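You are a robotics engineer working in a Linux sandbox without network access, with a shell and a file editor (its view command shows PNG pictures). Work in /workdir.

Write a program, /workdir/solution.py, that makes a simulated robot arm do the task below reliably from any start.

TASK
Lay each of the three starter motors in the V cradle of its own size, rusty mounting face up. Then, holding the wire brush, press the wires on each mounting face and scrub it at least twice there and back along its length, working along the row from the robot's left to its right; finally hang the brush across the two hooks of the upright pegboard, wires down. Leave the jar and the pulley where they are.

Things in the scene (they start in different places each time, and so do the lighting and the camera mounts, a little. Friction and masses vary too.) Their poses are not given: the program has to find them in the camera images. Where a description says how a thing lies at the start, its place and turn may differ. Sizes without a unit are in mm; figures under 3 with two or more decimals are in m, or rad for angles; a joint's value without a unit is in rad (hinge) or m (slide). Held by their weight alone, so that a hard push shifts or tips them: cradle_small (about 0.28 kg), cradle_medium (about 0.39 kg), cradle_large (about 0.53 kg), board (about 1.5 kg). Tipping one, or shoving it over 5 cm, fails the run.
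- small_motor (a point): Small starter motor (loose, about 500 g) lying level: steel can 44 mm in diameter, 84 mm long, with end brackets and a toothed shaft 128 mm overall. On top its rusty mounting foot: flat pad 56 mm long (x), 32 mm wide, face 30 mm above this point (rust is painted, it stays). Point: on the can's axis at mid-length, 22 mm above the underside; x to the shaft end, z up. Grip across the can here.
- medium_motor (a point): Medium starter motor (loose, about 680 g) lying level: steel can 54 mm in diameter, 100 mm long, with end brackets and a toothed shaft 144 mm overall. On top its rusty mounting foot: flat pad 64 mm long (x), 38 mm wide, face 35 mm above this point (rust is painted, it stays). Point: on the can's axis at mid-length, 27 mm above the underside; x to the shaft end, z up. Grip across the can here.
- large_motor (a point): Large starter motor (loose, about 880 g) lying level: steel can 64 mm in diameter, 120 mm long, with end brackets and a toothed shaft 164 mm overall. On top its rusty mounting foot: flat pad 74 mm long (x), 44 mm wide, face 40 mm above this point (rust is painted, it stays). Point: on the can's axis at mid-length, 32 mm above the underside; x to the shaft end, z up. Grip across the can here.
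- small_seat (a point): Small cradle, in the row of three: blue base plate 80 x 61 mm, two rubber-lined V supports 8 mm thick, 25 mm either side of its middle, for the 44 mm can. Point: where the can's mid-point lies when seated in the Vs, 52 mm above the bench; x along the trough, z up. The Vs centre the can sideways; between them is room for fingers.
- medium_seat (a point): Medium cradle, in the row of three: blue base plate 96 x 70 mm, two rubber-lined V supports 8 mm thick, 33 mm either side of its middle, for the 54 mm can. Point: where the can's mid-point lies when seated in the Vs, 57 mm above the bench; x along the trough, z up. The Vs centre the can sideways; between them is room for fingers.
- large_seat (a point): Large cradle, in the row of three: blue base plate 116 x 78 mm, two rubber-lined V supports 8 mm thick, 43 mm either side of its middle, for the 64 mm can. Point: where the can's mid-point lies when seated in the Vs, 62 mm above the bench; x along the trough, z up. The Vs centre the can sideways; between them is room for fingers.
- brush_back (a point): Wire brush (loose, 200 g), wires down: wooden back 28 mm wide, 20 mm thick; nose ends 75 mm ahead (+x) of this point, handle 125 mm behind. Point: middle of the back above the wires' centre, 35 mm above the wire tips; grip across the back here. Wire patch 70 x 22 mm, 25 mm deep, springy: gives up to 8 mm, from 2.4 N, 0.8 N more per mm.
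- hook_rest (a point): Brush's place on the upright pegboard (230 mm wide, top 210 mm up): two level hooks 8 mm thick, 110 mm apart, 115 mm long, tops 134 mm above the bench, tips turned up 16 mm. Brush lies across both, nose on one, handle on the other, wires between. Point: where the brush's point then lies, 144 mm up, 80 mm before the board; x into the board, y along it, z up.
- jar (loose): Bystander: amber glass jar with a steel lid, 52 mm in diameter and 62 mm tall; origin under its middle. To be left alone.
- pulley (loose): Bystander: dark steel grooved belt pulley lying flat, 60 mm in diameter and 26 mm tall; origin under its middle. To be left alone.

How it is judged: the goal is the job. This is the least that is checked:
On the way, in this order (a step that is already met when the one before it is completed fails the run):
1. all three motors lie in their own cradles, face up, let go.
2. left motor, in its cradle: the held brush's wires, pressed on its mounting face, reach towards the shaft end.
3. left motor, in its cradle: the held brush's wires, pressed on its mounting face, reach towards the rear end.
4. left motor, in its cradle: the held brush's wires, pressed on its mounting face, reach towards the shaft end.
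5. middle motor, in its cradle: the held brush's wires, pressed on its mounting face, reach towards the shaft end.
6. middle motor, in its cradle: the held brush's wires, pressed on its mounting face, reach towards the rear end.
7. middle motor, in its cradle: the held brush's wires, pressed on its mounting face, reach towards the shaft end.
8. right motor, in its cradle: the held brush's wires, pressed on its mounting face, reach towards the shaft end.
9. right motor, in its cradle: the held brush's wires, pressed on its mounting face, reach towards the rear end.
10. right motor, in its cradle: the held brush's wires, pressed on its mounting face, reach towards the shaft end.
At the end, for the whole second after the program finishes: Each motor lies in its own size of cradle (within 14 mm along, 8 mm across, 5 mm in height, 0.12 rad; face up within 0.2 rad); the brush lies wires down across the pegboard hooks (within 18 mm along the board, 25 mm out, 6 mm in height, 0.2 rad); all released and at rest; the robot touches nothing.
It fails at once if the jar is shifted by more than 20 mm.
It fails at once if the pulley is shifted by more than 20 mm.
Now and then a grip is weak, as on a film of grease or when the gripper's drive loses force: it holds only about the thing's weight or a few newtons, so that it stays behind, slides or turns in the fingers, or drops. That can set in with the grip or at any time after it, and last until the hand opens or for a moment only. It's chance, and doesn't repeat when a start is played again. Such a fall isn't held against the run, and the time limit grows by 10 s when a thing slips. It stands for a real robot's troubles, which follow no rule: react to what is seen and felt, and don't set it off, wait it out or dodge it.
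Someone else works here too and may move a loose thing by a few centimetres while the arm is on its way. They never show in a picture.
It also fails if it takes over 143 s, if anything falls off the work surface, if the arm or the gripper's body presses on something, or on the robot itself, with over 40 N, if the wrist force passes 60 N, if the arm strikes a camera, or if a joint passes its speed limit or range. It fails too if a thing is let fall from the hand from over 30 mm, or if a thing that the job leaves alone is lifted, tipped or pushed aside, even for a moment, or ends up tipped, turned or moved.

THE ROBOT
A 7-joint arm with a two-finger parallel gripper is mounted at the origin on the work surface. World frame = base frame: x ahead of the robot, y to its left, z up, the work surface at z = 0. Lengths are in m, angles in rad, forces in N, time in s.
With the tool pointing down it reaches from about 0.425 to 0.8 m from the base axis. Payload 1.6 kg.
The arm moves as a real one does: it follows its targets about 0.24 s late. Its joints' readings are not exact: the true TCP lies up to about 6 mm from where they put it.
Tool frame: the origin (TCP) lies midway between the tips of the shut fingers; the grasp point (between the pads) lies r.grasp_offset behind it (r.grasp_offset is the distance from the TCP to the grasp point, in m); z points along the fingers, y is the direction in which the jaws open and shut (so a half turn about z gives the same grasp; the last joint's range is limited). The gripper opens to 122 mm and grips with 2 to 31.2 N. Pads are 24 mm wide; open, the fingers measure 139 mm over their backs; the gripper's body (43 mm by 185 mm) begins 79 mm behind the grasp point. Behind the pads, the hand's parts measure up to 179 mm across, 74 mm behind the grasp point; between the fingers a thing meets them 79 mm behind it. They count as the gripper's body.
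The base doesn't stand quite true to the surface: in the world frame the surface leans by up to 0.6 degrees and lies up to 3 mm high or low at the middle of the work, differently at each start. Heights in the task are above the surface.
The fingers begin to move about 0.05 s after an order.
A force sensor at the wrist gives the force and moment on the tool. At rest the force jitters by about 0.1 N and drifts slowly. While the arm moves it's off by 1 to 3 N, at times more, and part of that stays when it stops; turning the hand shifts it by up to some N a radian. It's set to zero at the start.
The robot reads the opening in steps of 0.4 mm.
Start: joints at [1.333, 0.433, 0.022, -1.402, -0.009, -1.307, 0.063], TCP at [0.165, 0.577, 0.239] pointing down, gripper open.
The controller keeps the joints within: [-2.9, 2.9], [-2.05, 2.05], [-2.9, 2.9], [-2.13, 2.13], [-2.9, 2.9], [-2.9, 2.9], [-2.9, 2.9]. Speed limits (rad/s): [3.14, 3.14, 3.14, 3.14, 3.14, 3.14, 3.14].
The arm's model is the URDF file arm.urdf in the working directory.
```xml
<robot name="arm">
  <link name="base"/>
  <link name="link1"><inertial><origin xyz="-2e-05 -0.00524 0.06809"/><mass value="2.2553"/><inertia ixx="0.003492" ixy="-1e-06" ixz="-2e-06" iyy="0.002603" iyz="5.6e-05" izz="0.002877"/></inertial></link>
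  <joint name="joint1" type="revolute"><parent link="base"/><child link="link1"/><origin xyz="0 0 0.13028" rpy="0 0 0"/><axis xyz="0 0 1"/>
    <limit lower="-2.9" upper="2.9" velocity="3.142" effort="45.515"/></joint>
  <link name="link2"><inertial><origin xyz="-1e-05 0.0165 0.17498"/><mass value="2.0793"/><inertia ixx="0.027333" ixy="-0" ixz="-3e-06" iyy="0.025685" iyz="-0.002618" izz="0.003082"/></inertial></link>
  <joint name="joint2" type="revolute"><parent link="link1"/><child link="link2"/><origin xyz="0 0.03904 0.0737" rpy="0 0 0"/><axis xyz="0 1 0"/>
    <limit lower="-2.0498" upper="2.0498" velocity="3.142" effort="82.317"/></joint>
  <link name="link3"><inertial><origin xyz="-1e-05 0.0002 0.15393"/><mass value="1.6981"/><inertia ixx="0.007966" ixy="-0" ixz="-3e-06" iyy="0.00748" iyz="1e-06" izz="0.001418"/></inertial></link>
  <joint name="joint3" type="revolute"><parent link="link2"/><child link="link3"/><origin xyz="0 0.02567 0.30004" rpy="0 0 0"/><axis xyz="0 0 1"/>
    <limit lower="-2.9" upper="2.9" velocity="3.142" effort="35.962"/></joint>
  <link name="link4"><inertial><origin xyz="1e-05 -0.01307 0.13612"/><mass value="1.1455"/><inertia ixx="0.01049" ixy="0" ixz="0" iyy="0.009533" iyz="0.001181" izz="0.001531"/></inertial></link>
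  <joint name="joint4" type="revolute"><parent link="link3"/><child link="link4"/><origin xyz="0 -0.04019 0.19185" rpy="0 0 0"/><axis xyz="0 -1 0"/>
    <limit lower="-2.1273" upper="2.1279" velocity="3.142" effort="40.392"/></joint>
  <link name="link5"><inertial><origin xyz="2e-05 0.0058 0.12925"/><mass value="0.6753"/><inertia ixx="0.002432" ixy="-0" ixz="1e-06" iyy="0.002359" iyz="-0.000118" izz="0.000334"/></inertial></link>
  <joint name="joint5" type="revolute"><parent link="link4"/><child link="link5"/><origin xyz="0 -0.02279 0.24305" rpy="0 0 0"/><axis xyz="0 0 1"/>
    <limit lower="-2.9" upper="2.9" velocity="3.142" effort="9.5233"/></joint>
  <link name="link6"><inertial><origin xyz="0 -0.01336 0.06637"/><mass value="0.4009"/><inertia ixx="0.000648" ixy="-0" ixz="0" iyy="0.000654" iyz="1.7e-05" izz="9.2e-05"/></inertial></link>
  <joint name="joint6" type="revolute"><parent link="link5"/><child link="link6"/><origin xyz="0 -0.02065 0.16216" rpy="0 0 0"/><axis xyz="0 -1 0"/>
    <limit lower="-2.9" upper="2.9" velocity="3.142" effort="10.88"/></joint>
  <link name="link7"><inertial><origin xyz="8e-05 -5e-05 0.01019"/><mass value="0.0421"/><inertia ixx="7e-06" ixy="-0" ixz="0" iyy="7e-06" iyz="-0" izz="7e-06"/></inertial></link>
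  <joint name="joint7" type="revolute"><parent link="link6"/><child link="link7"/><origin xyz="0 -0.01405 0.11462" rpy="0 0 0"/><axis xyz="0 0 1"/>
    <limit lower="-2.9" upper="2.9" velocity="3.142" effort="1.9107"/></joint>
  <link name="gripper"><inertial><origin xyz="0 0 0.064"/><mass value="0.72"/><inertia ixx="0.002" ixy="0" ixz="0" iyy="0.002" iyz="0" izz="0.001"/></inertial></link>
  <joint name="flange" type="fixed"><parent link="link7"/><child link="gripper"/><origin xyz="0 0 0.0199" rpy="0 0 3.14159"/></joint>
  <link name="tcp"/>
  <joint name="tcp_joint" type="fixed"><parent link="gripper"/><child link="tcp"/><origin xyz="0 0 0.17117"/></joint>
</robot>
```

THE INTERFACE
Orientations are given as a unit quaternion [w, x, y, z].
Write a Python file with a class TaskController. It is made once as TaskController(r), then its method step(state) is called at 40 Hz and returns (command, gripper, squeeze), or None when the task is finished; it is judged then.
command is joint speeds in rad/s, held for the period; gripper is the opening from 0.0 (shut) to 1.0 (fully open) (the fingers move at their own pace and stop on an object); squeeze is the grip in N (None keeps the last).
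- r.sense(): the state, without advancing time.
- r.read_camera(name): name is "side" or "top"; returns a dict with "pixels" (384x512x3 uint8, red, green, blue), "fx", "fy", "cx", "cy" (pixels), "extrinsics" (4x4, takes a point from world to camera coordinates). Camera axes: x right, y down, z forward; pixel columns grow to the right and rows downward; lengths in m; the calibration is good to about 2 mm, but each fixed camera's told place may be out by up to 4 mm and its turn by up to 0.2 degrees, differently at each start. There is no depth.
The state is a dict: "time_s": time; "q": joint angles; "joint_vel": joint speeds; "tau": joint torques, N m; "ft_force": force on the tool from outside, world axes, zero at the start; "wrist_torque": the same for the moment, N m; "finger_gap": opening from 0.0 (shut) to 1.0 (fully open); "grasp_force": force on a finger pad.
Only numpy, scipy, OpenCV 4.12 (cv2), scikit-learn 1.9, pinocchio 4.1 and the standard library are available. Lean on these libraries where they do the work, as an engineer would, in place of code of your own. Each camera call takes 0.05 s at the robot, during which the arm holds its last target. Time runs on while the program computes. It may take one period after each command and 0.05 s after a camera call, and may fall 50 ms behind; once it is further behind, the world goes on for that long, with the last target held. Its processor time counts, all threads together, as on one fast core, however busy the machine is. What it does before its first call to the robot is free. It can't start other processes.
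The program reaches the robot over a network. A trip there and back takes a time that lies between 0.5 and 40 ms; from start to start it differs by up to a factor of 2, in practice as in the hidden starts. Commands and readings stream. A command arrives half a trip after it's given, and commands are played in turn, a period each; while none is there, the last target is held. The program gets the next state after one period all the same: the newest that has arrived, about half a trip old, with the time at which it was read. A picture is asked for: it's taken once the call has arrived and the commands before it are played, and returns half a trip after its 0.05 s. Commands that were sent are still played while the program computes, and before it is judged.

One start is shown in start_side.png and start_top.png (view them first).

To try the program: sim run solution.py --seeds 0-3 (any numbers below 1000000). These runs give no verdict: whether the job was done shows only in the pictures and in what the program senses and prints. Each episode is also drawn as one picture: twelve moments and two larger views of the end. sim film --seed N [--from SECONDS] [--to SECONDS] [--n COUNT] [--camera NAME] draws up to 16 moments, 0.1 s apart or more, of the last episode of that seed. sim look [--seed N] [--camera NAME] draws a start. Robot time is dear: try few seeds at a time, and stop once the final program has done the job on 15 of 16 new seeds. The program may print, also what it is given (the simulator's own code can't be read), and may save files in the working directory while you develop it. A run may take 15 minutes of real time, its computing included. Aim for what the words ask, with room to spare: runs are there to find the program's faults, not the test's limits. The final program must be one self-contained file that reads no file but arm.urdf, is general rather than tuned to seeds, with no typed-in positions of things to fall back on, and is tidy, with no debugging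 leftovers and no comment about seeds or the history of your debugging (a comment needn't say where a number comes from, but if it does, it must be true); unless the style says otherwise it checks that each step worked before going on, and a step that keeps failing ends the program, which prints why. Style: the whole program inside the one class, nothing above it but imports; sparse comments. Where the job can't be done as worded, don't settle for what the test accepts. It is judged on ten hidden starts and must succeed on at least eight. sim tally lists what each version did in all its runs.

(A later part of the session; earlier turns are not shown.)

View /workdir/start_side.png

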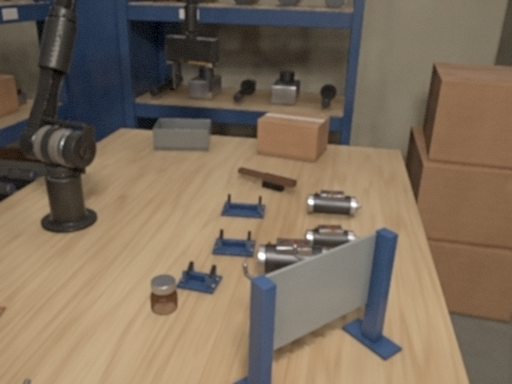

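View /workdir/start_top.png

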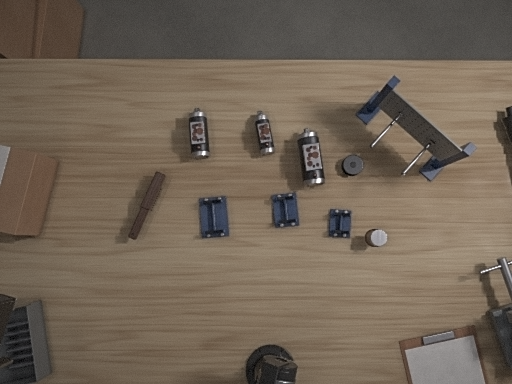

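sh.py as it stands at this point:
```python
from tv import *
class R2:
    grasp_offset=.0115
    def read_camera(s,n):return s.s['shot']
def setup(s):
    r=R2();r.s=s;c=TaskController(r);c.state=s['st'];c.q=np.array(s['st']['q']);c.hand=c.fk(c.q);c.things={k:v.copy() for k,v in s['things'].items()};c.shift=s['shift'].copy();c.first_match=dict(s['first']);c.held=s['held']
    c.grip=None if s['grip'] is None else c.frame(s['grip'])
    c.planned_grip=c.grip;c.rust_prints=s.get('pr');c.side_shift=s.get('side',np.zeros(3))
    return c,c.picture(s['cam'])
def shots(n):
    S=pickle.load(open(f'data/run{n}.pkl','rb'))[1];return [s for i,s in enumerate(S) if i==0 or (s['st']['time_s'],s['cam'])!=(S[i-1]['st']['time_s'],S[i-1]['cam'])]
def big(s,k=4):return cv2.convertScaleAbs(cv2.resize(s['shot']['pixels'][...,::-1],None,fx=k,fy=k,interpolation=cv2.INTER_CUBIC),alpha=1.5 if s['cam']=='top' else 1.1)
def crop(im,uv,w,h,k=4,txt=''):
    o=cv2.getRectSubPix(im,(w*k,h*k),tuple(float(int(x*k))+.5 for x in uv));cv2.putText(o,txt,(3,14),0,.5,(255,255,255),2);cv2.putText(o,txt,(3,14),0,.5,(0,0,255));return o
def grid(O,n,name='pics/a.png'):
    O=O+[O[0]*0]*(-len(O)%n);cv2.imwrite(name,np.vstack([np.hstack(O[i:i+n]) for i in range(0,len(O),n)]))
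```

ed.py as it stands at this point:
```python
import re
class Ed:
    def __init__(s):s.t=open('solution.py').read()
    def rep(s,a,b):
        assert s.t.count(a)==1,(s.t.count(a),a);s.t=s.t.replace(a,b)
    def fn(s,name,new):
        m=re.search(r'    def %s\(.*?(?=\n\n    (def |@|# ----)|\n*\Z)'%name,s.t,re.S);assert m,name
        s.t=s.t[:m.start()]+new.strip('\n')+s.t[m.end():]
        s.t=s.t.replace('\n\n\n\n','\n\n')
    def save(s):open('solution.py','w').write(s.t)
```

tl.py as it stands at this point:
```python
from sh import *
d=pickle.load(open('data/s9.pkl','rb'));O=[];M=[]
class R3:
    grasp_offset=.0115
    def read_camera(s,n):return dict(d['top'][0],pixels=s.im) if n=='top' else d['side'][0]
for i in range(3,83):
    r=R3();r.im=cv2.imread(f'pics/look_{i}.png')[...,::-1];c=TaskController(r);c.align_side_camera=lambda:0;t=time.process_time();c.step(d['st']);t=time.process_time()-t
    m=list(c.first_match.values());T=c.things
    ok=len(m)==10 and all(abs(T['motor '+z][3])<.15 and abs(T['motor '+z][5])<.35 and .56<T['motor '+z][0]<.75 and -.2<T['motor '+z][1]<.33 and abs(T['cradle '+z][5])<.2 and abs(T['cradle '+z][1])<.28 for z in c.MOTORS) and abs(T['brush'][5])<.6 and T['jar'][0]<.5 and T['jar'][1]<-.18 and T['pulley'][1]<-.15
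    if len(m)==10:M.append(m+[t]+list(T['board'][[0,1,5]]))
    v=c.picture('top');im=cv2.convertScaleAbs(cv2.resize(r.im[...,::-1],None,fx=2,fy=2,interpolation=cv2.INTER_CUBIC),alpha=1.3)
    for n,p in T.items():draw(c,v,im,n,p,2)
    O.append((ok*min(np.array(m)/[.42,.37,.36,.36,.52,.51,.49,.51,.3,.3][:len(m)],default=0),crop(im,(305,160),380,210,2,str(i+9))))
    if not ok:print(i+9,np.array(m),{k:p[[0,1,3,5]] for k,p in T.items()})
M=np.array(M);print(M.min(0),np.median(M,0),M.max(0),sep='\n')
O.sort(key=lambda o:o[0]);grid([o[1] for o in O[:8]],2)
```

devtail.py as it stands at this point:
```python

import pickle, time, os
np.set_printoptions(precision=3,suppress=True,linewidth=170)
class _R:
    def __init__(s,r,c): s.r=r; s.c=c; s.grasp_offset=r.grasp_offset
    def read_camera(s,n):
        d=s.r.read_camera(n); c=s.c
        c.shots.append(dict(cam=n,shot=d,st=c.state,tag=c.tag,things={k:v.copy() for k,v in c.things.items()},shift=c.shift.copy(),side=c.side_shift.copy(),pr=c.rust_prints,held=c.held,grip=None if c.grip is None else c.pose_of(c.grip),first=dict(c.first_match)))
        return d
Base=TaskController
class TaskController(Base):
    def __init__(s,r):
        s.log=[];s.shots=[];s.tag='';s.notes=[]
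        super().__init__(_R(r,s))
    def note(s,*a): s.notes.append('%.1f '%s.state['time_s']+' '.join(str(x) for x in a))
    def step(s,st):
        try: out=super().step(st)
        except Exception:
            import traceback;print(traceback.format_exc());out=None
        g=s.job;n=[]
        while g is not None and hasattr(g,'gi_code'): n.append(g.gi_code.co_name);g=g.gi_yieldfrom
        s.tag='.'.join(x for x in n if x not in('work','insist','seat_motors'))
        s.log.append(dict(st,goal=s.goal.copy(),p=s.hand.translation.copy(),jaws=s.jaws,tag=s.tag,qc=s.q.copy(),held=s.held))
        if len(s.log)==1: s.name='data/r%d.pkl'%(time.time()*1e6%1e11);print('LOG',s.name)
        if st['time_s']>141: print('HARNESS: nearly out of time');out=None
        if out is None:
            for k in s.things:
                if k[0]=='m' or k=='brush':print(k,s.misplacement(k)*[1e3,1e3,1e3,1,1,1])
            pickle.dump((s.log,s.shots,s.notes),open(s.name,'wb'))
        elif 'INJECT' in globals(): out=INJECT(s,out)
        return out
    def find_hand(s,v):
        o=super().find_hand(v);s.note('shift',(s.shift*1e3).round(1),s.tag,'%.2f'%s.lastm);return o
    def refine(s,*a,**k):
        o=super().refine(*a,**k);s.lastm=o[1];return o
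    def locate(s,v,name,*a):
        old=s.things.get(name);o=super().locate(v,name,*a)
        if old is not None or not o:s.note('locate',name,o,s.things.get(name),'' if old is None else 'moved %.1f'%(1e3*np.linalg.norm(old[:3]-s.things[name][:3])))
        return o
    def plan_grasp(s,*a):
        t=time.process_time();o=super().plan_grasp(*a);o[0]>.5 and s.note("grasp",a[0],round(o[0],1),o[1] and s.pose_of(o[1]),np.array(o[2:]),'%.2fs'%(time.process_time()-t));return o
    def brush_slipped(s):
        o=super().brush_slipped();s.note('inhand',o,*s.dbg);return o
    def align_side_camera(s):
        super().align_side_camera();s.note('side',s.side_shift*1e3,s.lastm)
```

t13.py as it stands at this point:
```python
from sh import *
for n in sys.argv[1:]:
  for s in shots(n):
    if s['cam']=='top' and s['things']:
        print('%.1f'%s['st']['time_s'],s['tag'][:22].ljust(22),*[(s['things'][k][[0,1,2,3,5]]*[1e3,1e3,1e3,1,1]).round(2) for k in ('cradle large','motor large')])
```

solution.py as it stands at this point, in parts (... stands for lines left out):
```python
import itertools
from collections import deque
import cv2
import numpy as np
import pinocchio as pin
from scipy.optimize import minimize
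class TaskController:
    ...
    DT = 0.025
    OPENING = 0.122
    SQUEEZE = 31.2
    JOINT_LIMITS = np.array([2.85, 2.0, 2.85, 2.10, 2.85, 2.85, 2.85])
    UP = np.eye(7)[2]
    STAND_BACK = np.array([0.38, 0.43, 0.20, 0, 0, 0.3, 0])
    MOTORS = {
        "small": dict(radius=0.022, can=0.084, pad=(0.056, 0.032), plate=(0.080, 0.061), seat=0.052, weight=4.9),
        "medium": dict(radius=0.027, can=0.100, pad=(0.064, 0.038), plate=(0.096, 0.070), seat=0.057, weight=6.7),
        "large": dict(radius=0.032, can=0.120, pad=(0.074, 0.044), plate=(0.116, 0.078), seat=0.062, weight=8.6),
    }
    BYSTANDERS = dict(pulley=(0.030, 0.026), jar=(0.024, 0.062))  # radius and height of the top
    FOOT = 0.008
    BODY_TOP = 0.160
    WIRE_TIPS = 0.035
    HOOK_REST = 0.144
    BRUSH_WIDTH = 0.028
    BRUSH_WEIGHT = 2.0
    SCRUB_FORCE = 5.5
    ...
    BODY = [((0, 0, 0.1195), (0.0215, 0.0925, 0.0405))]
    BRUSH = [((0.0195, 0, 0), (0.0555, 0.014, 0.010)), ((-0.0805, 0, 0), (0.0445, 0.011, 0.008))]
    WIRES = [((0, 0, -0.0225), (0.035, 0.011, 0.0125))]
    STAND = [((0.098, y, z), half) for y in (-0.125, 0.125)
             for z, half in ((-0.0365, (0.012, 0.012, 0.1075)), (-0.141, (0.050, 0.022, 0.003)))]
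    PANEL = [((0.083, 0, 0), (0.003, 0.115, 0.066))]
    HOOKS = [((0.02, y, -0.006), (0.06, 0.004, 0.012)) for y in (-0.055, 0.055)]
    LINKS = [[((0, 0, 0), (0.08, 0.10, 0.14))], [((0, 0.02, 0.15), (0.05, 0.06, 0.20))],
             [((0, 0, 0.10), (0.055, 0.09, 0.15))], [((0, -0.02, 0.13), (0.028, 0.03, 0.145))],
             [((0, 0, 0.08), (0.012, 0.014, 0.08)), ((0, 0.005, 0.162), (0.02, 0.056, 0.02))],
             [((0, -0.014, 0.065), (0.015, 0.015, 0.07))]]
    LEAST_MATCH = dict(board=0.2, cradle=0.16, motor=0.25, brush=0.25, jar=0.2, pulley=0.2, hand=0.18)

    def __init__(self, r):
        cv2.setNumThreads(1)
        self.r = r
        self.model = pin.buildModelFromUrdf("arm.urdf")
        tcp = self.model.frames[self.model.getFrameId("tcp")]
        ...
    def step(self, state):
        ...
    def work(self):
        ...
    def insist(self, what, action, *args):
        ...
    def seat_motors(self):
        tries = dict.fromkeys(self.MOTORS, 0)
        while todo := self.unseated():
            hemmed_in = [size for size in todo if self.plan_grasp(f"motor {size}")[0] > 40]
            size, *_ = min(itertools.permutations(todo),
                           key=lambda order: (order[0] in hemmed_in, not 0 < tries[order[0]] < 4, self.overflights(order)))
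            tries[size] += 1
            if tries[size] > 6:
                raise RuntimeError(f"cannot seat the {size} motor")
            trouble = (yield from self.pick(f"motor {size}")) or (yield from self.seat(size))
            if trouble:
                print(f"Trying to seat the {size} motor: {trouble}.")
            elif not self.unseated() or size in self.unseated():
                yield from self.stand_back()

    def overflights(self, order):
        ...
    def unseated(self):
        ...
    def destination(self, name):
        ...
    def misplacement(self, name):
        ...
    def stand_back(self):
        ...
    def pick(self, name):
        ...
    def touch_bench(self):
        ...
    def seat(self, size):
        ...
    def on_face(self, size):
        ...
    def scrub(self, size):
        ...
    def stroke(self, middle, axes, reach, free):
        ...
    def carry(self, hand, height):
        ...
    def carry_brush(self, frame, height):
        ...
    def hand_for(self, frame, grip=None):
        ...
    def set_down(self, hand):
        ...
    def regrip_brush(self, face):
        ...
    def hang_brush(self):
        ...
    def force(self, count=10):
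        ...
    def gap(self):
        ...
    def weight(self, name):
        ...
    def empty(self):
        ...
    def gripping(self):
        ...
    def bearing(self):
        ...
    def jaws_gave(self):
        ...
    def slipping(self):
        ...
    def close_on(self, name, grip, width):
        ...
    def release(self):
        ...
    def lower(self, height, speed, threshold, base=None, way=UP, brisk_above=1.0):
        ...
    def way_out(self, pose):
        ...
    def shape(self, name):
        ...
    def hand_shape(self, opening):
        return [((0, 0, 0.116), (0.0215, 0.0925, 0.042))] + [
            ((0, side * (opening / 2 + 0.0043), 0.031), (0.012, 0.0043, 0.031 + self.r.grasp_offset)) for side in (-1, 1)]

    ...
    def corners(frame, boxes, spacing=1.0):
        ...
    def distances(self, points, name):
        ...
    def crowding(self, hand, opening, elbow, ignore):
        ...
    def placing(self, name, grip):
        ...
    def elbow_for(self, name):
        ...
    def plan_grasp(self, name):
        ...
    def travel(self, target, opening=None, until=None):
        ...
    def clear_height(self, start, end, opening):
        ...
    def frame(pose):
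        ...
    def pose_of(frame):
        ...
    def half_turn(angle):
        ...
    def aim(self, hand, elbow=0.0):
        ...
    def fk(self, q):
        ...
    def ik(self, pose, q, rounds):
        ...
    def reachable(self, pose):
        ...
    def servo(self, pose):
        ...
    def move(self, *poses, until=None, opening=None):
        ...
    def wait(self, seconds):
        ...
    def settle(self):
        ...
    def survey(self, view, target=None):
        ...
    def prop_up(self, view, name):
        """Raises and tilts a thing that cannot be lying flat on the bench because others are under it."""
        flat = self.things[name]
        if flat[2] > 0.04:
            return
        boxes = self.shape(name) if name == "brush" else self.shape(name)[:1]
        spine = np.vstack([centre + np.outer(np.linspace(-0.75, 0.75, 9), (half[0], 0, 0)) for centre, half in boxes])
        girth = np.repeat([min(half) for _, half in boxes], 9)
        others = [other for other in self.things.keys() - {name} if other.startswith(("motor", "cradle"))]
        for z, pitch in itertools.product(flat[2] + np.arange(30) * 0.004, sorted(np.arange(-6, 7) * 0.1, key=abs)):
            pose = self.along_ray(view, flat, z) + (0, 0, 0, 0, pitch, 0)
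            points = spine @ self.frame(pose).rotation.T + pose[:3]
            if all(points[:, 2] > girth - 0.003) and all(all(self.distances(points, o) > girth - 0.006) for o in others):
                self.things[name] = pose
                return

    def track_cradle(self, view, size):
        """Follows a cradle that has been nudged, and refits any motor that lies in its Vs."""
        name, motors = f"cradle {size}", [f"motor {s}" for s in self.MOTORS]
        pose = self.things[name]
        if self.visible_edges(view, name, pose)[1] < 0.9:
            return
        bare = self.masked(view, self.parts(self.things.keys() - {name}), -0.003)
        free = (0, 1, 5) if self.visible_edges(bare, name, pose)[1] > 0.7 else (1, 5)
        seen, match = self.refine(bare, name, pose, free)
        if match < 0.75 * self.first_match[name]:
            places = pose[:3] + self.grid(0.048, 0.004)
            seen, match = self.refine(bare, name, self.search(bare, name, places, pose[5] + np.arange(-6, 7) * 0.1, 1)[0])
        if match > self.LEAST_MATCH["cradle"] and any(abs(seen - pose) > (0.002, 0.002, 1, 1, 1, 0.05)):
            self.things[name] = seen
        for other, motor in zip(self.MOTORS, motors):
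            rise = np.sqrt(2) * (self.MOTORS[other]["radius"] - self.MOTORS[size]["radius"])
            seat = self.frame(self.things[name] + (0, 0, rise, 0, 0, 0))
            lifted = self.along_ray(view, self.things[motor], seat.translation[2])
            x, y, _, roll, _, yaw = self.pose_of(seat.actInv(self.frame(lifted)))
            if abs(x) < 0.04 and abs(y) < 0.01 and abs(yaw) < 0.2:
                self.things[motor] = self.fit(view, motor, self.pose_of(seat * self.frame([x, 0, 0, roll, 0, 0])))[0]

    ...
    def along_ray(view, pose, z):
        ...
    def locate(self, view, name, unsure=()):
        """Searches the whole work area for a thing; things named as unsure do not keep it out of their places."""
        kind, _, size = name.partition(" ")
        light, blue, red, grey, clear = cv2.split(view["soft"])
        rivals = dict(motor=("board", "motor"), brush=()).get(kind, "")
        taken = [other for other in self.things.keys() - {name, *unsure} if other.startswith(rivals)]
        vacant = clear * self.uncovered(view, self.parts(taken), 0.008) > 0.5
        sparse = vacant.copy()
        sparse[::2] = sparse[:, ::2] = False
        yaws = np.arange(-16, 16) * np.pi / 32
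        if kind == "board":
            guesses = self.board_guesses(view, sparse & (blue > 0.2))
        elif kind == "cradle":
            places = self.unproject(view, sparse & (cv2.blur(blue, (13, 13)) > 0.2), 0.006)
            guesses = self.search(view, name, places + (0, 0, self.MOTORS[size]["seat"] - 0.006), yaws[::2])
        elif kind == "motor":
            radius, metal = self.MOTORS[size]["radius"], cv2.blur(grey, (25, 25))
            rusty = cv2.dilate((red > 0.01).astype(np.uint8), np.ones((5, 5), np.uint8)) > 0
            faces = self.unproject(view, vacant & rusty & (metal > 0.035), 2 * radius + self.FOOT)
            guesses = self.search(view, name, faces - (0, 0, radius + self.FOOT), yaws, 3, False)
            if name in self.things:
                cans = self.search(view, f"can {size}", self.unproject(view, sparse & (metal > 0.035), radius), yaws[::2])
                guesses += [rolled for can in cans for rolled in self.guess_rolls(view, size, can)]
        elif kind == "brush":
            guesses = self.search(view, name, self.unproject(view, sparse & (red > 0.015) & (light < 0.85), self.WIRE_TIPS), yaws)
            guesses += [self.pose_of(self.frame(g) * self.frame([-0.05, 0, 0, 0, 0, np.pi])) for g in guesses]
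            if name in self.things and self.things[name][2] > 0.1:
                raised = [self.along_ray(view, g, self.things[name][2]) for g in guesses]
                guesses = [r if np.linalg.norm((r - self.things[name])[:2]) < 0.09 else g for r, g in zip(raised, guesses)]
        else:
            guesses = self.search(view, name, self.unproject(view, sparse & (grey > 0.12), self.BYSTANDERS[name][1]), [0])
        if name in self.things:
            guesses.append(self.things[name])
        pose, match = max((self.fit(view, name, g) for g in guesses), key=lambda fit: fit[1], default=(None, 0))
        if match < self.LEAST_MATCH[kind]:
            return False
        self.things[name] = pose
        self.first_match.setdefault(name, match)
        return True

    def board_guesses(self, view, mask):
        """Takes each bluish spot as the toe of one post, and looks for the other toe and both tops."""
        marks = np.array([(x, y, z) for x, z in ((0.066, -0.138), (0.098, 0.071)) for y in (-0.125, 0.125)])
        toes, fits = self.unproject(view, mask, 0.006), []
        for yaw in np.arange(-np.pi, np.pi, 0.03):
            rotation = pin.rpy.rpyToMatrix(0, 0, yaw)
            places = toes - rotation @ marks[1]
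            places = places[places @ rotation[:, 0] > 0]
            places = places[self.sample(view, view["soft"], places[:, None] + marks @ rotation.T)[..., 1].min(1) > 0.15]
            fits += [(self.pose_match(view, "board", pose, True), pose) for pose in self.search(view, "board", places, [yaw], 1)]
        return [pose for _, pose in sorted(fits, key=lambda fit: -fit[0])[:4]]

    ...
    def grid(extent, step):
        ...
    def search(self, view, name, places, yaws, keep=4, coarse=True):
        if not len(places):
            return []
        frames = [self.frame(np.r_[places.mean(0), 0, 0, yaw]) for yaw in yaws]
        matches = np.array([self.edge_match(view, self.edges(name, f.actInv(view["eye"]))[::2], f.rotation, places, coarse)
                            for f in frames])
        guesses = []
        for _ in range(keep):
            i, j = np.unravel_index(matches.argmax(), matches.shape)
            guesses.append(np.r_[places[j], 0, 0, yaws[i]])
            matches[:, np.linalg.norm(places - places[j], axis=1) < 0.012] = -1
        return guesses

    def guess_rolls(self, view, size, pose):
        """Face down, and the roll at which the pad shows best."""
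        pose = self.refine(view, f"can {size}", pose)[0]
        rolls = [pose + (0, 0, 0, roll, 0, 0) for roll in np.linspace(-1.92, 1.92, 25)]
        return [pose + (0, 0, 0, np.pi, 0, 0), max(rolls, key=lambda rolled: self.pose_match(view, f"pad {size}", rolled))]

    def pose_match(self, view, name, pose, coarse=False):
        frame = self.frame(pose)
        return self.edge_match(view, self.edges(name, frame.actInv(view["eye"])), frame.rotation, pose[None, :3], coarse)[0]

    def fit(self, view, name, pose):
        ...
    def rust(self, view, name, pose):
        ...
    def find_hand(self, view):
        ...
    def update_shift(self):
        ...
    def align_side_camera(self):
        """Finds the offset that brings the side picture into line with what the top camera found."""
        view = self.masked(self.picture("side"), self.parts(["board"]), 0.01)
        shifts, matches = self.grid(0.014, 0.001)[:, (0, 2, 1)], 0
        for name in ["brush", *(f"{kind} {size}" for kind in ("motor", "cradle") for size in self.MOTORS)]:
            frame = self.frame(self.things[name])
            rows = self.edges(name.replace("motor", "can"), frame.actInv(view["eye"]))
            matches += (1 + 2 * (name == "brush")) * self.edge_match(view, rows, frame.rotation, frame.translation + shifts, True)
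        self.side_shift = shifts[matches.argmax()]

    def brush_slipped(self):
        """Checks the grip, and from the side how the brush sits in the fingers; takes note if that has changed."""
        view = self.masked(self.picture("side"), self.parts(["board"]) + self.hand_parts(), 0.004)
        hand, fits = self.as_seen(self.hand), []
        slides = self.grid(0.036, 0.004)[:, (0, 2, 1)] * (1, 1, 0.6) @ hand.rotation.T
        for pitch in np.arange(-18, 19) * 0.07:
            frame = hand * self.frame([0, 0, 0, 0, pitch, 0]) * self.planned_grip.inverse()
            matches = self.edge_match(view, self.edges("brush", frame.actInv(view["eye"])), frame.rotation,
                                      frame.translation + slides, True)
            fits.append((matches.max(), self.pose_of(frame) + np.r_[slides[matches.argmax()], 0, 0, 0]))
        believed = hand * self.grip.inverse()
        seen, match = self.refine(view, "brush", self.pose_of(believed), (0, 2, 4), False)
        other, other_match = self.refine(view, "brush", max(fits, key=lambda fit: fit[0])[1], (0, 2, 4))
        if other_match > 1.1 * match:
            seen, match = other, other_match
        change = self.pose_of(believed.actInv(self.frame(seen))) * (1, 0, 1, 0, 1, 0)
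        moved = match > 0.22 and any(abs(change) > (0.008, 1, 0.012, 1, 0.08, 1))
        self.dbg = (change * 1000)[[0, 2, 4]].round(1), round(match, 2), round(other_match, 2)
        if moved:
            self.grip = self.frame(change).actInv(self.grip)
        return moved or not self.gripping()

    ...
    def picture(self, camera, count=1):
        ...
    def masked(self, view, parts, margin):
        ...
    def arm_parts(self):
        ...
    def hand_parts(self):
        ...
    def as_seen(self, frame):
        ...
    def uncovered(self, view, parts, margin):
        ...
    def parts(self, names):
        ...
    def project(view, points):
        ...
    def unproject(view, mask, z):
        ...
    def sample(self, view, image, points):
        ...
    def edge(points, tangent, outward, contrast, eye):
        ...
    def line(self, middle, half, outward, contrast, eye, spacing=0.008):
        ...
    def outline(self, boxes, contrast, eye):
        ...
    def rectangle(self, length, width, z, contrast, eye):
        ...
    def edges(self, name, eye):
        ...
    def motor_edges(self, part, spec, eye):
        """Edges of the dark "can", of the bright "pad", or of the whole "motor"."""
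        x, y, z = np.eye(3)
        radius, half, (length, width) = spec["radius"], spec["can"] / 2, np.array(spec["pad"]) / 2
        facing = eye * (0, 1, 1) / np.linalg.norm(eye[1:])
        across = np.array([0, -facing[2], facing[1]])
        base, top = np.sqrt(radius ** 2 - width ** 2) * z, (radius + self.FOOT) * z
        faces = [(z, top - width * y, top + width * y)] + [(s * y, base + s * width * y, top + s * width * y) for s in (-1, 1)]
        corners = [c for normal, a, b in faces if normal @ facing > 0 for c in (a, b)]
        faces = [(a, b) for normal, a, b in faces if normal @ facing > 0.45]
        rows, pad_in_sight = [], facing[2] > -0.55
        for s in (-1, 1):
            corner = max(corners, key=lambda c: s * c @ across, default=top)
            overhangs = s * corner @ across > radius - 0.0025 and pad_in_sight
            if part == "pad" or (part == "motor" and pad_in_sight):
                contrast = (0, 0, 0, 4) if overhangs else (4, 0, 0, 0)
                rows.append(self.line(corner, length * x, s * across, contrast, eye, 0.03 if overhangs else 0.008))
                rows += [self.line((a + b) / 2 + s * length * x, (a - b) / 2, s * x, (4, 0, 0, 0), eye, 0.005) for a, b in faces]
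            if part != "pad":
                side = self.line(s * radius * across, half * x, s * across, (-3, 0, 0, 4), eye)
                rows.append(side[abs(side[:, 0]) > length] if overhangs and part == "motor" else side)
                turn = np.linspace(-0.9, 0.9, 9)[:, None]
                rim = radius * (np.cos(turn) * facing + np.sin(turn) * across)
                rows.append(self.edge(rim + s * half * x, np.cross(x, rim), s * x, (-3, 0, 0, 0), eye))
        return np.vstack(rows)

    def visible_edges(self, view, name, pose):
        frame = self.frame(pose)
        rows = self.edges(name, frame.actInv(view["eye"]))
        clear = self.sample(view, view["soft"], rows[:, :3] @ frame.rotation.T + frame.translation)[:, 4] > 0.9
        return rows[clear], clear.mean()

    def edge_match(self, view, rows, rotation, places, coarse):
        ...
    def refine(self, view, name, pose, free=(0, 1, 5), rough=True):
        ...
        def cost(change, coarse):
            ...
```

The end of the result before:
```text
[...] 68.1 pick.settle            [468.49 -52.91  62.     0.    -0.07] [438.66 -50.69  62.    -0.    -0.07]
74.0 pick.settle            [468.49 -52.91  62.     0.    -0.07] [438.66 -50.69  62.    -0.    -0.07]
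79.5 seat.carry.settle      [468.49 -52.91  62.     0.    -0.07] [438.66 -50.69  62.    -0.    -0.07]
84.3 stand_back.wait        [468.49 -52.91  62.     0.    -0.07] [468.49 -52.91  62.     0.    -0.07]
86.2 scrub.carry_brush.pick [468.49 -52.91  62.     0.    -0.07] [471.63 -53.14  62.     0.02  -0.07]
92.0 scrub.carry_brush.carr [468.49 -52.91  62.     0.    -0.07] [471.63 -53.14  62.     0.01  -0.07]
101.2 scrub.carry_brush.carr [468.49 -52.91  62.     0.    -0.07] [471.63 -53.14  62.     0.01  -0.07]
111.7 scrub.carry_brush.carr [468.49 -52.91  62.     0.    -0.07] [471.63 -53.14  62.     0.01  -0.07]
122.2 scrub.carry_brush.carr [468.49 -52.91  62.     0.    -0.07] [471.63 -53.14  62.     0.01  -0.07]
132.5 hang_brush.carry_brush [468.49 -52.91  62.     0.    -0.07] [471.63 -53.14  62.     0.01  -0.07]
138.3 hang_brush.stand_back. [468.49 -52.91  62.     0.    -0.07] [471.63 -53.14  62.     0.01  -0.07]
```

```bash
cd /workdir && cat > t14.py <<'E'
from sh import *
O=[]
for t in (5,36,44,65.5,84.2,138):
    s=[s for s in shots('F35') if s['cam']=='top' and s['st']['time_s']>=t-.1][0];c,v=setup(s);im=big(s,6)
    name='cradle large';pose=c.things[name]
    bare=c.masked(v,c.parts(c.things.keys()-{name}),-0.003)
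    print(t,c.visible_edges(v,name,pose)[1],c.visible_edges(bare,name,pose)[1],c.first_match[name],c.refine(bare,name,pose,(1,5)),c.refine(bare,name,pose))
    draw(c,v,im,name,pose,6)
    O.append(crop(im,c.project(v,np.array([.465,-.053,.03])),90,90,6,str(t)))
grid(O,3)
E
OMP_NUM_THREADS=1 python t14.py; grep -n "def refine" -A28 solution.py
```

View /workdir/pics/a.png

```text
5 0.6923076923076923 1.0 0.30935470711483426 (array([ 0.464, -0.053,  0.062,  0.   ,  0.   , -0.078]), np.float64(0.31648012913167106)) (array([ 0.464, -0.053,  0.062,  0.   ,  0.   , -0.078]), np.float64(0.31648012913167106))
36 1.0 0.5256410256410257 0.30935470711483426 (array([ 0.464, -0.053,  0.062,  0.   ,  0.   , -0.078]), np.float64(0.20453049539679993)) (array([ 0.465, -0.053,  0.062,  0.   ,  0.   , -0.073]), np.float64(0.20471175273413122))
44 1.0 0.6410256410256411 0.30935470711483426 (array([ 0.468, -0.054,  0.062,  0.   ,  0.   , -0.084]), np.float64(0.19580182090561477)) (array([ 0.465, -0.054,  0.062,  0.   ,  0.   , -0.07 ]), np.float64(0.20159124378369872))
65.5 1.0 0.6282051282051282 0.30935470711483426 (array([ 0.443, -0.051,  0.062,  0.   ,  0.   , -0.047]), np.float64(0.17134067941469633)) (array([ 0.447, -0.052,  0.062,  0.   ,  0.   , -0.089]), np.float64(0.20744328381499005))
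84.2 1.0 0.6153846153846154 0.30935470711483426 (array([ 0.469, -0.053,  0.062,  0.   ,  0.   , -0.061]), np.float64(0.24650368869601716)) (array([ 0.465, -0.052,  0.062,  0.   ,  0.   , -0.06 ]), np.float64(0.2523372871026322))
138 1.0 0.5384615384615384 0.30935470711483426 (array([ 0.468, -0.053,  0.062,  0.   ,  0.   , -0.071]), np.float64(0.24143903400469124)) (array([ 0.467, -0.053,  0.062,  0.   ,  0.   , -0.071]), np.float64(0.24491480136821336))
1002:    def refine(self, view, name, pose, free=(0, 1, 5), rough=True):
1003-        """Adjusts the free coordinates (along, across, up, roll, pitch, yaw) until the edges match best."""
1004-        rows, share = self.visible_edges(view, name, pose)
1005-        if share < 0.2:
1006-            return pose, 0.0
1007-        steps = np.diag([0.002, 0.002, 0.002, 0.06, 0.03, 0.03])[list(free)]
1008-        steps[:, :3] = steps[:, :3] @ pin.rpy.rpyToMatrix(0, 0, pose[5]).T
1009-        simplex = np.vstack([np.zeros(len(free)), np.eye(len(free))])
1010-
1011-        def cost(change, coarse):
1012-            moved = self.frame(pose + change @ steps)
1013-            return -self.edge_match(view, rows, moved.rotation, moved.translation[None], coarse)[0]
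1014-
1015-        for coarse, size in [(True, 1.0)] * rough + [(False, 0.4)]:
1016-            result = minimize(cost, simplex[0], (coarse,), "Nelder-Mead", bounds=[(-5, 5)] * len(free),
1017-                              options=dict(initial_simplex=simplex * size, xatol=0.2 * size, fatol=1))
1018-            pose = pose + result.x @ steps
1019-        return pose, -result.fun
```

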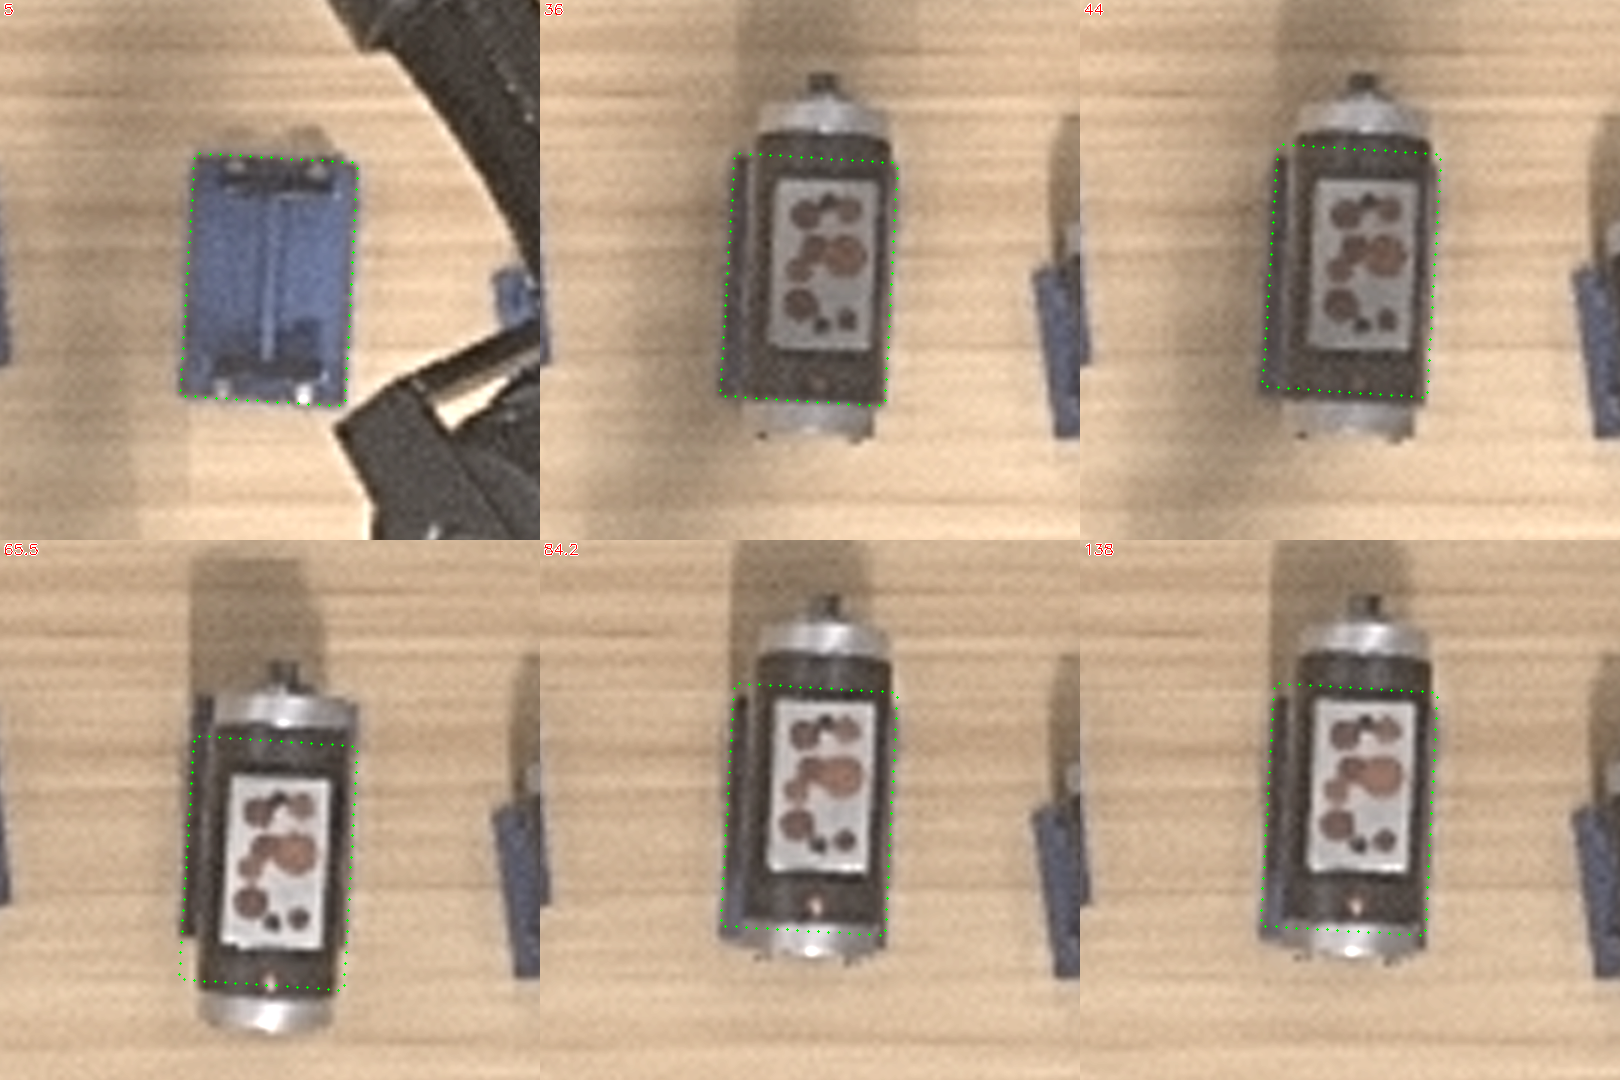

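```bash
cd /workdir && cat > t15.py <<'E'
from sh import *
R=[]
for n in 'C5 C6 C7 C8 D9 D10 D11 E12 E15 F16 F19 F35 F41'.split():
  S=[s for s in shots(n) if s['cam']=='top' and s['things']]
  if not S: continue
  first=S[0]['things']
  for s in S:
    if 'carry.settle' in s['tag']: continue
    c,v=setup(s)
    for z in c.MOTORS:
        name='cradle '+z;pose=first[name]
        if c.visible_edges(v,name,pose)[1]<.9: continue
        bare=c.masked(v,c.parts(c.things.keys()-{name}),-0.003)
        sh=c.visible_edges(bare,name,pose)[1]
        seen,m=c.refine(bare,name,pose,(0,1,5) if sh>.8 else (1,5))
        o,om=c.refine(bare,name,c.search(bare,name,pose[:3]+c.grid(.048,.004),pose[5]+np.arange(-6,7)*.1,1)[0])
        d=(seen-pose)[[0,1,5]]*1e3;od=(o-pose)[[0,1,5]]*1e3
        R.append((sh,m/c.first_match[name]))
        if m/c.first_match[name]<.75 or om>1.2*m or abs(d[:2]).max()>2 or abs(d[2])>50:print(n,'%.0f'%s['st']['time_s'],z,'sh %.2f m %.2f om/m %.2f'%(sh,m/c.first_match[name],om/(m+1e-9)),d.round(0),od.round(0))
R=np.array(R);print(np.histogram(R[:,0],np.arange(0,1.1,.1)))
E
OMP_NUM_THREADS=1 python t15.py
```

```text
C5 18 large sh 0.64 m 0.68 om/m 1.00 [0. 0. 0.] [1. 0. 7.]
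C5 30 small sh 0.66 m 0.72 om/m 1.00 [-0. -1. -5.] [ 0. -1.  4.]
C5 30 large sh 0.64 m 0.68 om/m 1.00 [0. 0. 9.] [ 1. -0. 18.]
C5 36 small sh 0.64 m 0.72 om/m 0.97 [-0. -1. -6.] [ -1.  -1. -10.]
C5 36 large sh 0.64 m 0.68 om/m 1.00 [ 0.  0. 11.] [0. 0. 2.]
C5 46 small sh 0.64 m 0.71 om/m 0.97 [-0. -1. -5.] [ 2. -1.  7.]
C5 46 large sh 0.64 m 0.67 om/m 1.00 [-0. -0.  2.] [ 1. -0.  3.]
C5 48 small sh 0.66 m 0.73 om/m 0.99 [-0. -1. -5.] [ 1. -1.  3.]
C5 48 large sh 0.64 m 0.72 om/m 1.00 [0. 0. 5.] [1. 0. 4.]
C5 102 small sh 0.64 m 0.72 om/m 0.97 [-0. -1.  6.] [ 2. -1. 13.]
C5 102 large sh 0.64 m 0.67 om/m 1.00 [0. 0. 1.] [0. 0. 3.]
C6 29 large sh 0.60 m 0.68 om/m 0.95 [-0.  0.  2.] [-1. -0. -6.]
C7 18 medium sh 0.67 m 0.75 om/m 1.00 [-0.  0. 15.] [ 1.  0. 13.]
C8 30 medium sh 0.38 m 1.10 om/m 1.01 [-0. -2.  2.] [-2. -2.  2.]
C8 42 large sh 0.41 m 0.72 om/m 0.94 [-0. -0. 25.] [-1. -2.  1.]
D9 31 medium sh 0.67 m 0.67 om/m 1.00 [-0.  0. 16.] [ 0.  0. 22.]
D9 40 medium sh 0.67 m 0.72 om/m 1.00 [-0.  0. 17.] [ 1.  0. 12.]
D9 43 medium sh 0.67 m 0.73 om/m 1.00 [-0.  0. 16.] [-0.  0. 20.]
D9 53 small sh 0.41 m 0.83 om/m 0.94 [  0.  -1. 136.] [ -4.  -1. 121.]
D9 53 medium sh 0.67 m 0.71 om/m 1.00 [-0.  0. 16.] [ 0.  0. 15.]
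D9 55 medium sh 0.67 m 0.70 om/m 1.00 [-0.  0. -1.] [-0.  0.  0.]
D9 66 small sh 0.48 m 0.72 om/m 1.20 [ 0. -1. 65.] [-5. -2. 83.]
D9 66 medium sh 0.67 m 0.71 om/m 1.00 [-0.  0. 10.] [0. 0. 9.]
D9 68 small sh 0.48 m 0.73 om/m 1.16 [ 0. -1. 69.] [ -5.  -1. 111.]
D9 68 medium sh 0.67 m 0.74 om/m 1.00 [-0.  0. 14.] [ 1.  0. 17.]
D9 110 small sh 0.48 m 0.73 om/m 1.15 [ 0. -1. 68.] [ -5.  -1. 101.]
D9 110 medium sh 0.67 m 0.71 om/m 1.00 [-0.  0. 11.] [-0.  0. 12.]
D10 18 large sh 0.38 m 0.73 om/m 0.80 [ 0.  0. -3.] [-6.  2.  6.]
D10 28 medium sh 1.00 m 0.90 om/m 1.00 [  1.  -8. -95.] [  1.  -9. -96.]
D10 28 large sh 0.38 m 0.23 om/m 1.61 [ -0. -13. 235.] [ -44.  -47. -251.]
D10 35 medium sh 0.77 m 0.99 om/m 0.99 [  1.  -9. -85.] [  1.  -9. -93.]
D10 35 large sh 0.14 m 0.00 om/m 148733918.71 [0. 0. 0.] [-22.   4.  17.]
D10 42 medium sh 0.79 m 0.99 om/m 0.99 [  1.  -9. -80.] [  1.  -9. -89.]
D10 42 large sh 0.14 m 0.00 om/m 135670053.01 [0. 0. 0.] [-3.  5.  9.]
D10 50 medium sh 0.79 m 0.99 om/m 0.97 [  1.  -8. -92.] [  1.  -9. -86.]
D10 50 large sh 0.13 m 0.00 om/m 138383413.81 [0. 0. 0.] [-1.  5.  7.]
D10 57 medium sh 0.77 m 0.99 om/m 0.99 [  1.  -9. -86.] [  1.  -9. -85.]
D10 57 large sh 0.14 m 0.00 om/m 138058781.33 [0. 0. 0.] [-3.  5.  8.]
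D10 65 medium sh 0.79 m 0.99 om/m 0.97 [  1.  -8. -86.] [  1.  -9. -84.]
D10 65 large sh 0.13 m 0.00 om/m 138083994.68 [0. 0. 0.] [-2.  5.  8.]
E12 75 medium sh 0.67 m 0.74 om/m 1.01 [-0. -1.  3.] [-2. -1.  8.]
E12 88 medium sh 0.67 m 0.72 om/m 1.01 [-0. -1. -1.] [-2. -1.  7.]
E15 34 large sh 0.63 m 0.63 om/m 1.00 [ 0. -0. 10.] [-1. -0. 13.]
E15 47 large sh 0.64 m 0.72 om/m 1.00 [ 0. -0. -1.] [-0. -0.  6.]
E15 58 large sh 0.64 m 0.68 om/m 1.00 [ 0. -0.  7.] [-0. -0.  5.]
E15 60 large sh 0.64 m 0.68 om/m 1.00 [ 0. -0.  2.] [-1. -0.  2.]
E15 104 large sh 0.64 m 0.67 om/m 1.00 [ 0. -0. -0.] [-1. -0. 11.]
F19 40 small sh 1.00 m 0.84 om/m 1.00 [-5.  8. 84.] [-5.  8. 75.]
F19 53 small sh 0.45 m 0.65 om/m 1.17 [  0.   5. -63.] [ -6.   9. 109.]
F19 65 small sh 0.45 m 0.63 om/m 1.17 [  0.   5. -62.] [ -6.   9. 105.]
F19 67 small sh 0.45 m 0.63 om/m 1.15 [  0.   5. -62.] [ -6.   9. 105.]
F19 119 small sh 0.45 m 0.62 om/m 1.18 [  0.   5. -69.] [ -5.   9. 104.]
F35 36 large sh 0.53 m 0.66 om/m 0.96 [0. 0. 0.] [ 4. -1. -4.]
F35 44 large sh 0.53 m 0.66 om/m 1.00 [0. 0. 0.] [ 0. -1. -2.]
F41 43 large sh 0.64 m 0.66 om/m 1.00 [ 0. -0.  1.] [ 0. -0.  3.]
F41 49 large sh 0.64 m 0.67 om/m 1.00 [ 0. -0. -2.] [ 1. -0. -1.]
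(array([  0,   5,   0,  73,  24,  12,  59,   5,   0, 125]), array([0. , 0.1, 0.2, 0.3, 0.4, 0.5, 0.6, 0.7, 0.8, 0.9, 1. ]))
```

```bash
cd /workdir && python - <<'E'
from ed import Ed
e=Ed()
e.rep('''        name, motors = f"cradle {size}", [f"motor {s}" for s in self.MOTORS]
        pose = self.things[name]
''','''        name = f"cradle {size}"
        pose = self.things[name]
''')
e.rep('''        free = (0, 1, 5) if self.visible_edges(bare, name, pose)[1] > 0.7 else (1, 5)
''','''        # A motor in the Vs hides the ends of the plate.
        free = (0, 1, 5) if self.visible_edges(bare, name, pose)[1] > 0.75 else (1, 5)
''')
e.rep('''            places = pose[:3] + self.grid(0.048, 0.004)
            seen, match = self.refine(bare, name, self.search(bare, name, places, pose[5] + np.arange(-6, 7) * 0.1, 1)[0])
''','''            places, yaws = pose[:3] + self.grid(0.048, 0.004), pose[5] + np.arange(-6, 7) * 0.1
            elsewhere, match_there = self.refine(bare, name, self.search(bare, name, places, yaws, 1)[0])
            if match_there > 1.15 * match:
                seen, match = elsewhere, match_there
''')
e.rep('''        for other, motor in zip(self.MOTORS, motors):
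            rise = np.sqrt(2) * (self.MOTORS[other]["radius"] - self.MOTORS[size]["radius"])
''','''        for other, spec in self.MOTORS.items():
            motor, rise = f"motor {other}", np.sqrt(2) * (spec["radius"] - self.MOTORS[size]["radius"])
''')
e.rep('''        self.dbg = (change * 1000)[[0, 2, 4]].round(1), round(match, 2), round(other_match, 2)
''','')
e.rep('moved = match > 0.22 and','moved = match > self.LEAST_MATCH["held"] and')
e.rep('pulley=0.2, hand=0.18)','pulley=0.2, hand=0.18, held=0.22)')
e.save()
t=open('devtail.py').read().replace("s.note('inhand',o,*s.dbg)","s.note('inhand',o,s.pose_of(s.grip))");open('devtail.py','w').write(t)
E
cat > t16.py <<'E'
from sh import *
for t in (36,44,65.5,84.2):
    s=[s for s in shots('F35') if s['cam']=='top' and s['st']['time_s']>=t-.1][0];c,v=setup(s);a=c.things['cradle large'].copy()
    c.track_cradle(v,'large');print(t,a,c.things['cradle large'],c.things['motor large'])
E
OMP_NUM_THREADS=1 python t16.py; awk 'length>120{print FILENAME":"FNR": "length}' solution.py; python -m pyflakes solution.py 2>&1|head
```

```text
36 [ 0.464 -0.053  0.062  0.     0.    -0.078] [ 0.464 -0.053  0.062  0.     0.    -0.078] [ 0.463 -0.053  0.062  0.062  0.    -0.078]
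44 [ 0.468 -0.054  0.062  0.     0.    -0.083] [ 0.468 -0.054  0.062  0.     0.    -0.083] [ 0.463 -0.054  0.062  0.024  0.    -0.083]
65.5 [ 0.443 -0.052  0.062  0.     0.    -0.081] [ 0.463 -0.054  0.062  0.     0.    -0.095] [ 0.439 -0.051  0.062 -0.012  0.    -0.095]
84.2 [ 0.468 -0.053  0.062  0.     0.    -0.074] [ 0.468 -0.053  0.062  0.     0.    -0.074] [ 0.472 -0.053  0.062  0.017  0.    -0.074]
solution.py:116: 123
solution.py:420: 122
solution.py:642: 121
solution.py:697: 122
solution.py:700: 130
solution.py:704: 123
solution.py:706: 122
solution.py:725: 129
solution.py:737: 123
solution.py:750: 123
solution.py:754: 124
solution.py:816: 130
solution.py:969: 127
solution.py:979: 129
```

```bash
cd /workdir && python - <<'E'
from ed import Ed
e=Ed()
e.rep('''            size, *_ = min(itertools.permutations(todo),
                           key=lambda order: (order[0] in hemmed_in, not 0 < tries[order[0]] < 4, self.overflights(order)))
''','''            size, *_ = min(itertools.permutations(todo), key=lambda order: (
                order[0] in hemmed_in, not 0 < tries[order[0]] < 4, self.overflights(order)))
''')
e.rep('''        return [((0, 0, 0.116), (0.0215, 0.0925, 0.042))] + [
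            ((0, side * (opening / 2 + 0.0043), 0.031), (0.012, 0.0043, 0.031 + self.r.grasp_offset)) for side in (-1, 1)]
''','''        body, finger = ((0, 0, 0.116), (0.0215, 0.0925, 0.042)), (0.012, 0.0043, 0.031 + self.r.grasp_offset)
        return [body] + [((0, side * (opening / 2 + 0.0043), 0.031), finger) for side in (-1, 1)]
''')
e.rep('''            if all(points[:, 2] > girth - 0.003) and all(all(self.distances(points, o) > girth - 0.006) for o in others):
''','''            clear = all(all(self.distances(points, other) > girth - 0.006) for other in others)
            if clear and all(points[:, 2] > girth - 0.003):
''')
e.rep('''                cans = self.search(view, f"can {size}", self.unproject(view, sparse & (metal > 0.035), radius), yaws[::2])
                guesses += [rolled for can in cans for rolled in self.guess_rolls(view, size, can)]
''','''                places = self.unproject(view, sparse & (metal > 0.035), radius)
                for can in self.search(view, f"can {size}", places, yaws[::2]):
                    guesses += self.guess_rolls(view, size, can)
''')
e.rep('''            guesses = self.search(view, name, self.unproject(view, sparse & (red > 0.015) & (light < 0.85), self.WIRE_TIPS), yaws)
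''','''            wooden = sparse & (red > 0.015) & (light < 0.85)
            guesses = self.search(view, name, self.unproject(view, wooden, self.WIRE_TIPS), yaws)
''')
e.rep('''                guesses = [r if np.linalg.norm((r - self.things[name])[:2]) < 0.09 else g for r, g in zip(raised, guesses)]
''','''                guesses = [high if np.linalg.norm((high - self.things[name])[:2]) < 0.09 else low
                           for high, low in zip(raised, guesses)]
''')
e.rep('''            guesses = self.search(view, name, self.unproject(view, sparse & (grey > 0.12), self.BYSTANDERS[name][1]), [0])
''','''            places = self.unproject(view, sparse & (grey > 0.12), self.BYSTANDERS[name][1])
            guesses = self.search(view, name, places, [0])
''')
e.rep('''        toes, fits = self.unproject(view, mask, 0.006), []
''','''        toes, guesses = self.unproject(view, mask, 0.006), []
''')
e.rep('''            places = places[self.sample(view, view["soft"], places[:, None] + marks @ rotation.T)[..., 1].min(1) > 0.15]
            fits += [(self.pose_match(view, "board", pose, True), pose) for pose in self.search(view, "board", places, [yaw], 1)]
        return [pose for _, pose in sorted(fits, key=lambda fit: -fit[0])[:4]]
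''','''            blueness = self.sample(view, view["soft"], places[:, None] + marks @ rotation.T)[..., 1]
            guesses += self.search(view, "board", places[blueness.min(1) > 0.15], [yaw], 1)
        return sorted(guesses, key=lambda pose: -self.pose_match(view, "board", pose, True))[:4]
''')
e.rep('''        matches = np.array([self.edge_match(view, self.edges(name, f.actInv(view["eye"]))[::2], f.rotation, places, coarse)
                            for f in frames])
''','''        models = [(self.edges(name, frame.actInv(view["eye"]))[::2], frame.rotation) for frame in frames]
        matches = np.array([self.edge_match(view, rows, rotation, places, coarse) for rows, rotation in models])
''')
e.rep('''        return [pose + (0, 0, 0, np.pi, 0, 0), max(rolls, key=lambda rolled: self.pose_match(view, f"pad {size}", rolled))]
''','''        best = max(rolls, key=lambda rolled: self.pose_match(view, f"pad {size}", rolled))
        return [pose + (0, 0, 0, np.pi, 0, 0), best]
''')
e.rep('''        return self.edge_match(view, self.edges(name, frame.actInv(view["eye"])), frame.rotation, pose[None, :3], coarse)[0]
''','''        rows = self.edges(name, frame.actInv(view["eye"]))
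        return self.edge_match(view, rows, frame.rotation, pose[None, :3], coarse)[0]
''')
e.rep('''            matches += (1 + 2 * (name == "brush")) * self.edge_match(view, rows, frame.rotation, frame.translation + shifts, True)
''','''            weight = 3 if name == "brush" else 1
            matches += weight * self.edge_match(view, rows, frame.rotation, frame.translation + shifts, True)
''')
e.rep('''        faces = [(z, top - width * y, top + width * y)] + [(s * y, base + s * width * y, top + s * width * y) for s in (-1, 1)]
''','''        faces = [(z, top - width * y, top + width * y)]
        faces += [(s * y, base + s * width * y, top + s * width * y) for s in (-1, 1)]
''')
e.rep('''                rows += [self.line((a + b) / 2 + s * length * x, (a - b) / 2, s * x, (4, 0, 0, 0), eye, 0.005) for a, b in faces]
''','''                rows += [self.line((a + b) / 2 + s * length * x, (a - b) / 2, s * x, (4, 0, 0, 0), eye, 0.005)
                         for a, b in faces]
''')
e.save()
E
awk 'length>120{print FNR": "length}' solution.py
python - <<'E'
import re
t=open('/workdir/solution.py').read()
for n in set(re.findall(r'def (\w+)',t))|set(re.findall(r'^    ([A-Z_]+) =',t,re.M))|set(re.findall(r'self\.(\w+)',t)):
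    if len(re.findall(r'\b'+n+r'\b',t))<2:print('unused',n)
E
OMP_NUM_THREADS=1 python tl.py | tail -8; sim run --help | head -30
```

```text
unused HOOK_REST
unused __init__
44 [0.441 0.549 0.544 0.52  0.402 0.387 0.379 0.629 0.319 0.435] {'board': array([ 0.52 , -0.3  ,  0.   , -0.772]), 'motor large': array([ 0.634,  0.034, -0.   , -0.148]), 'motor medium': array([ 0.635,  0.249,  0.   , -0.146]), 'motor small': array([ 0.653, -0.125, -0.   ,  0.147]), 'cradle large': array([ 0.39 , -0.206,  0.   , -0.025]), 'cradle medium': array([ 0.413,  0.167,  0.   , -0.026]), 'cradle small': array([ 0.441, -0.041,  0.   ,  0.119]), 'brush': array([0.465, 0.356, 0.   , 0.075]), 'pulley': array([ 0.432, -0.317,  0.   , -0.187]), 'jar': array([ 0.561, -0.271,  0.   , -0.184])}
48 [0.4   0.49  0.517 0.48  0.383 0.377 0.37  0.485 0.33  0.323] {'board': array([ 0.486, -0.367,  0.   , -0.777]), 'motor large': array([ 0.634, -0.09 , -0.   ,  0.049]), 'motor medium': array([0.7  , 0.15 , 0.   , 0.082]), 'motor small': array([ 0.633,  0.017, -0.   ,  0.054]), 'cradle large': array([ 0.453, -0.05 ,  0.   , -0.149]), 'cradle medium': array([ 0.479, -0.196,  0.   , -0.043]), 'cradle small': array([ 0.439,  0.128,  0.   , -0.011]), 'brush': array([0.414, 0.307, 0.   , 0.398]), 'pulley': array([ 0.424, -0.292,  0.   ,  0.013]), 'jar': array([ 0.545, -0.37 ,  0.   , -0.195])}
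[ 0.276  0.455  0.441  0.361  0.235  0.225  0.251  0.344  0.279  0.295  1.09   0.486 -0.392 -1.03 ]
[ 0.37   0.526  0.517  0.498  0.362  0.347  0.348  0.473  0.428  0.411  1.562  0.567 -0.313 -0.871]
[ 0.447  0.627  0.623  0.585  0.404  0.398  0.38   0.629  0.489  0.478  2.098  0.645 -0.249 -0.735]
usage: sim run [-h] [--seeds SEEDS] [--film] program

positional arguments:
  program

options:
  -h, --help     show this help message and exit
  --seeds SEEDS
  --film
```

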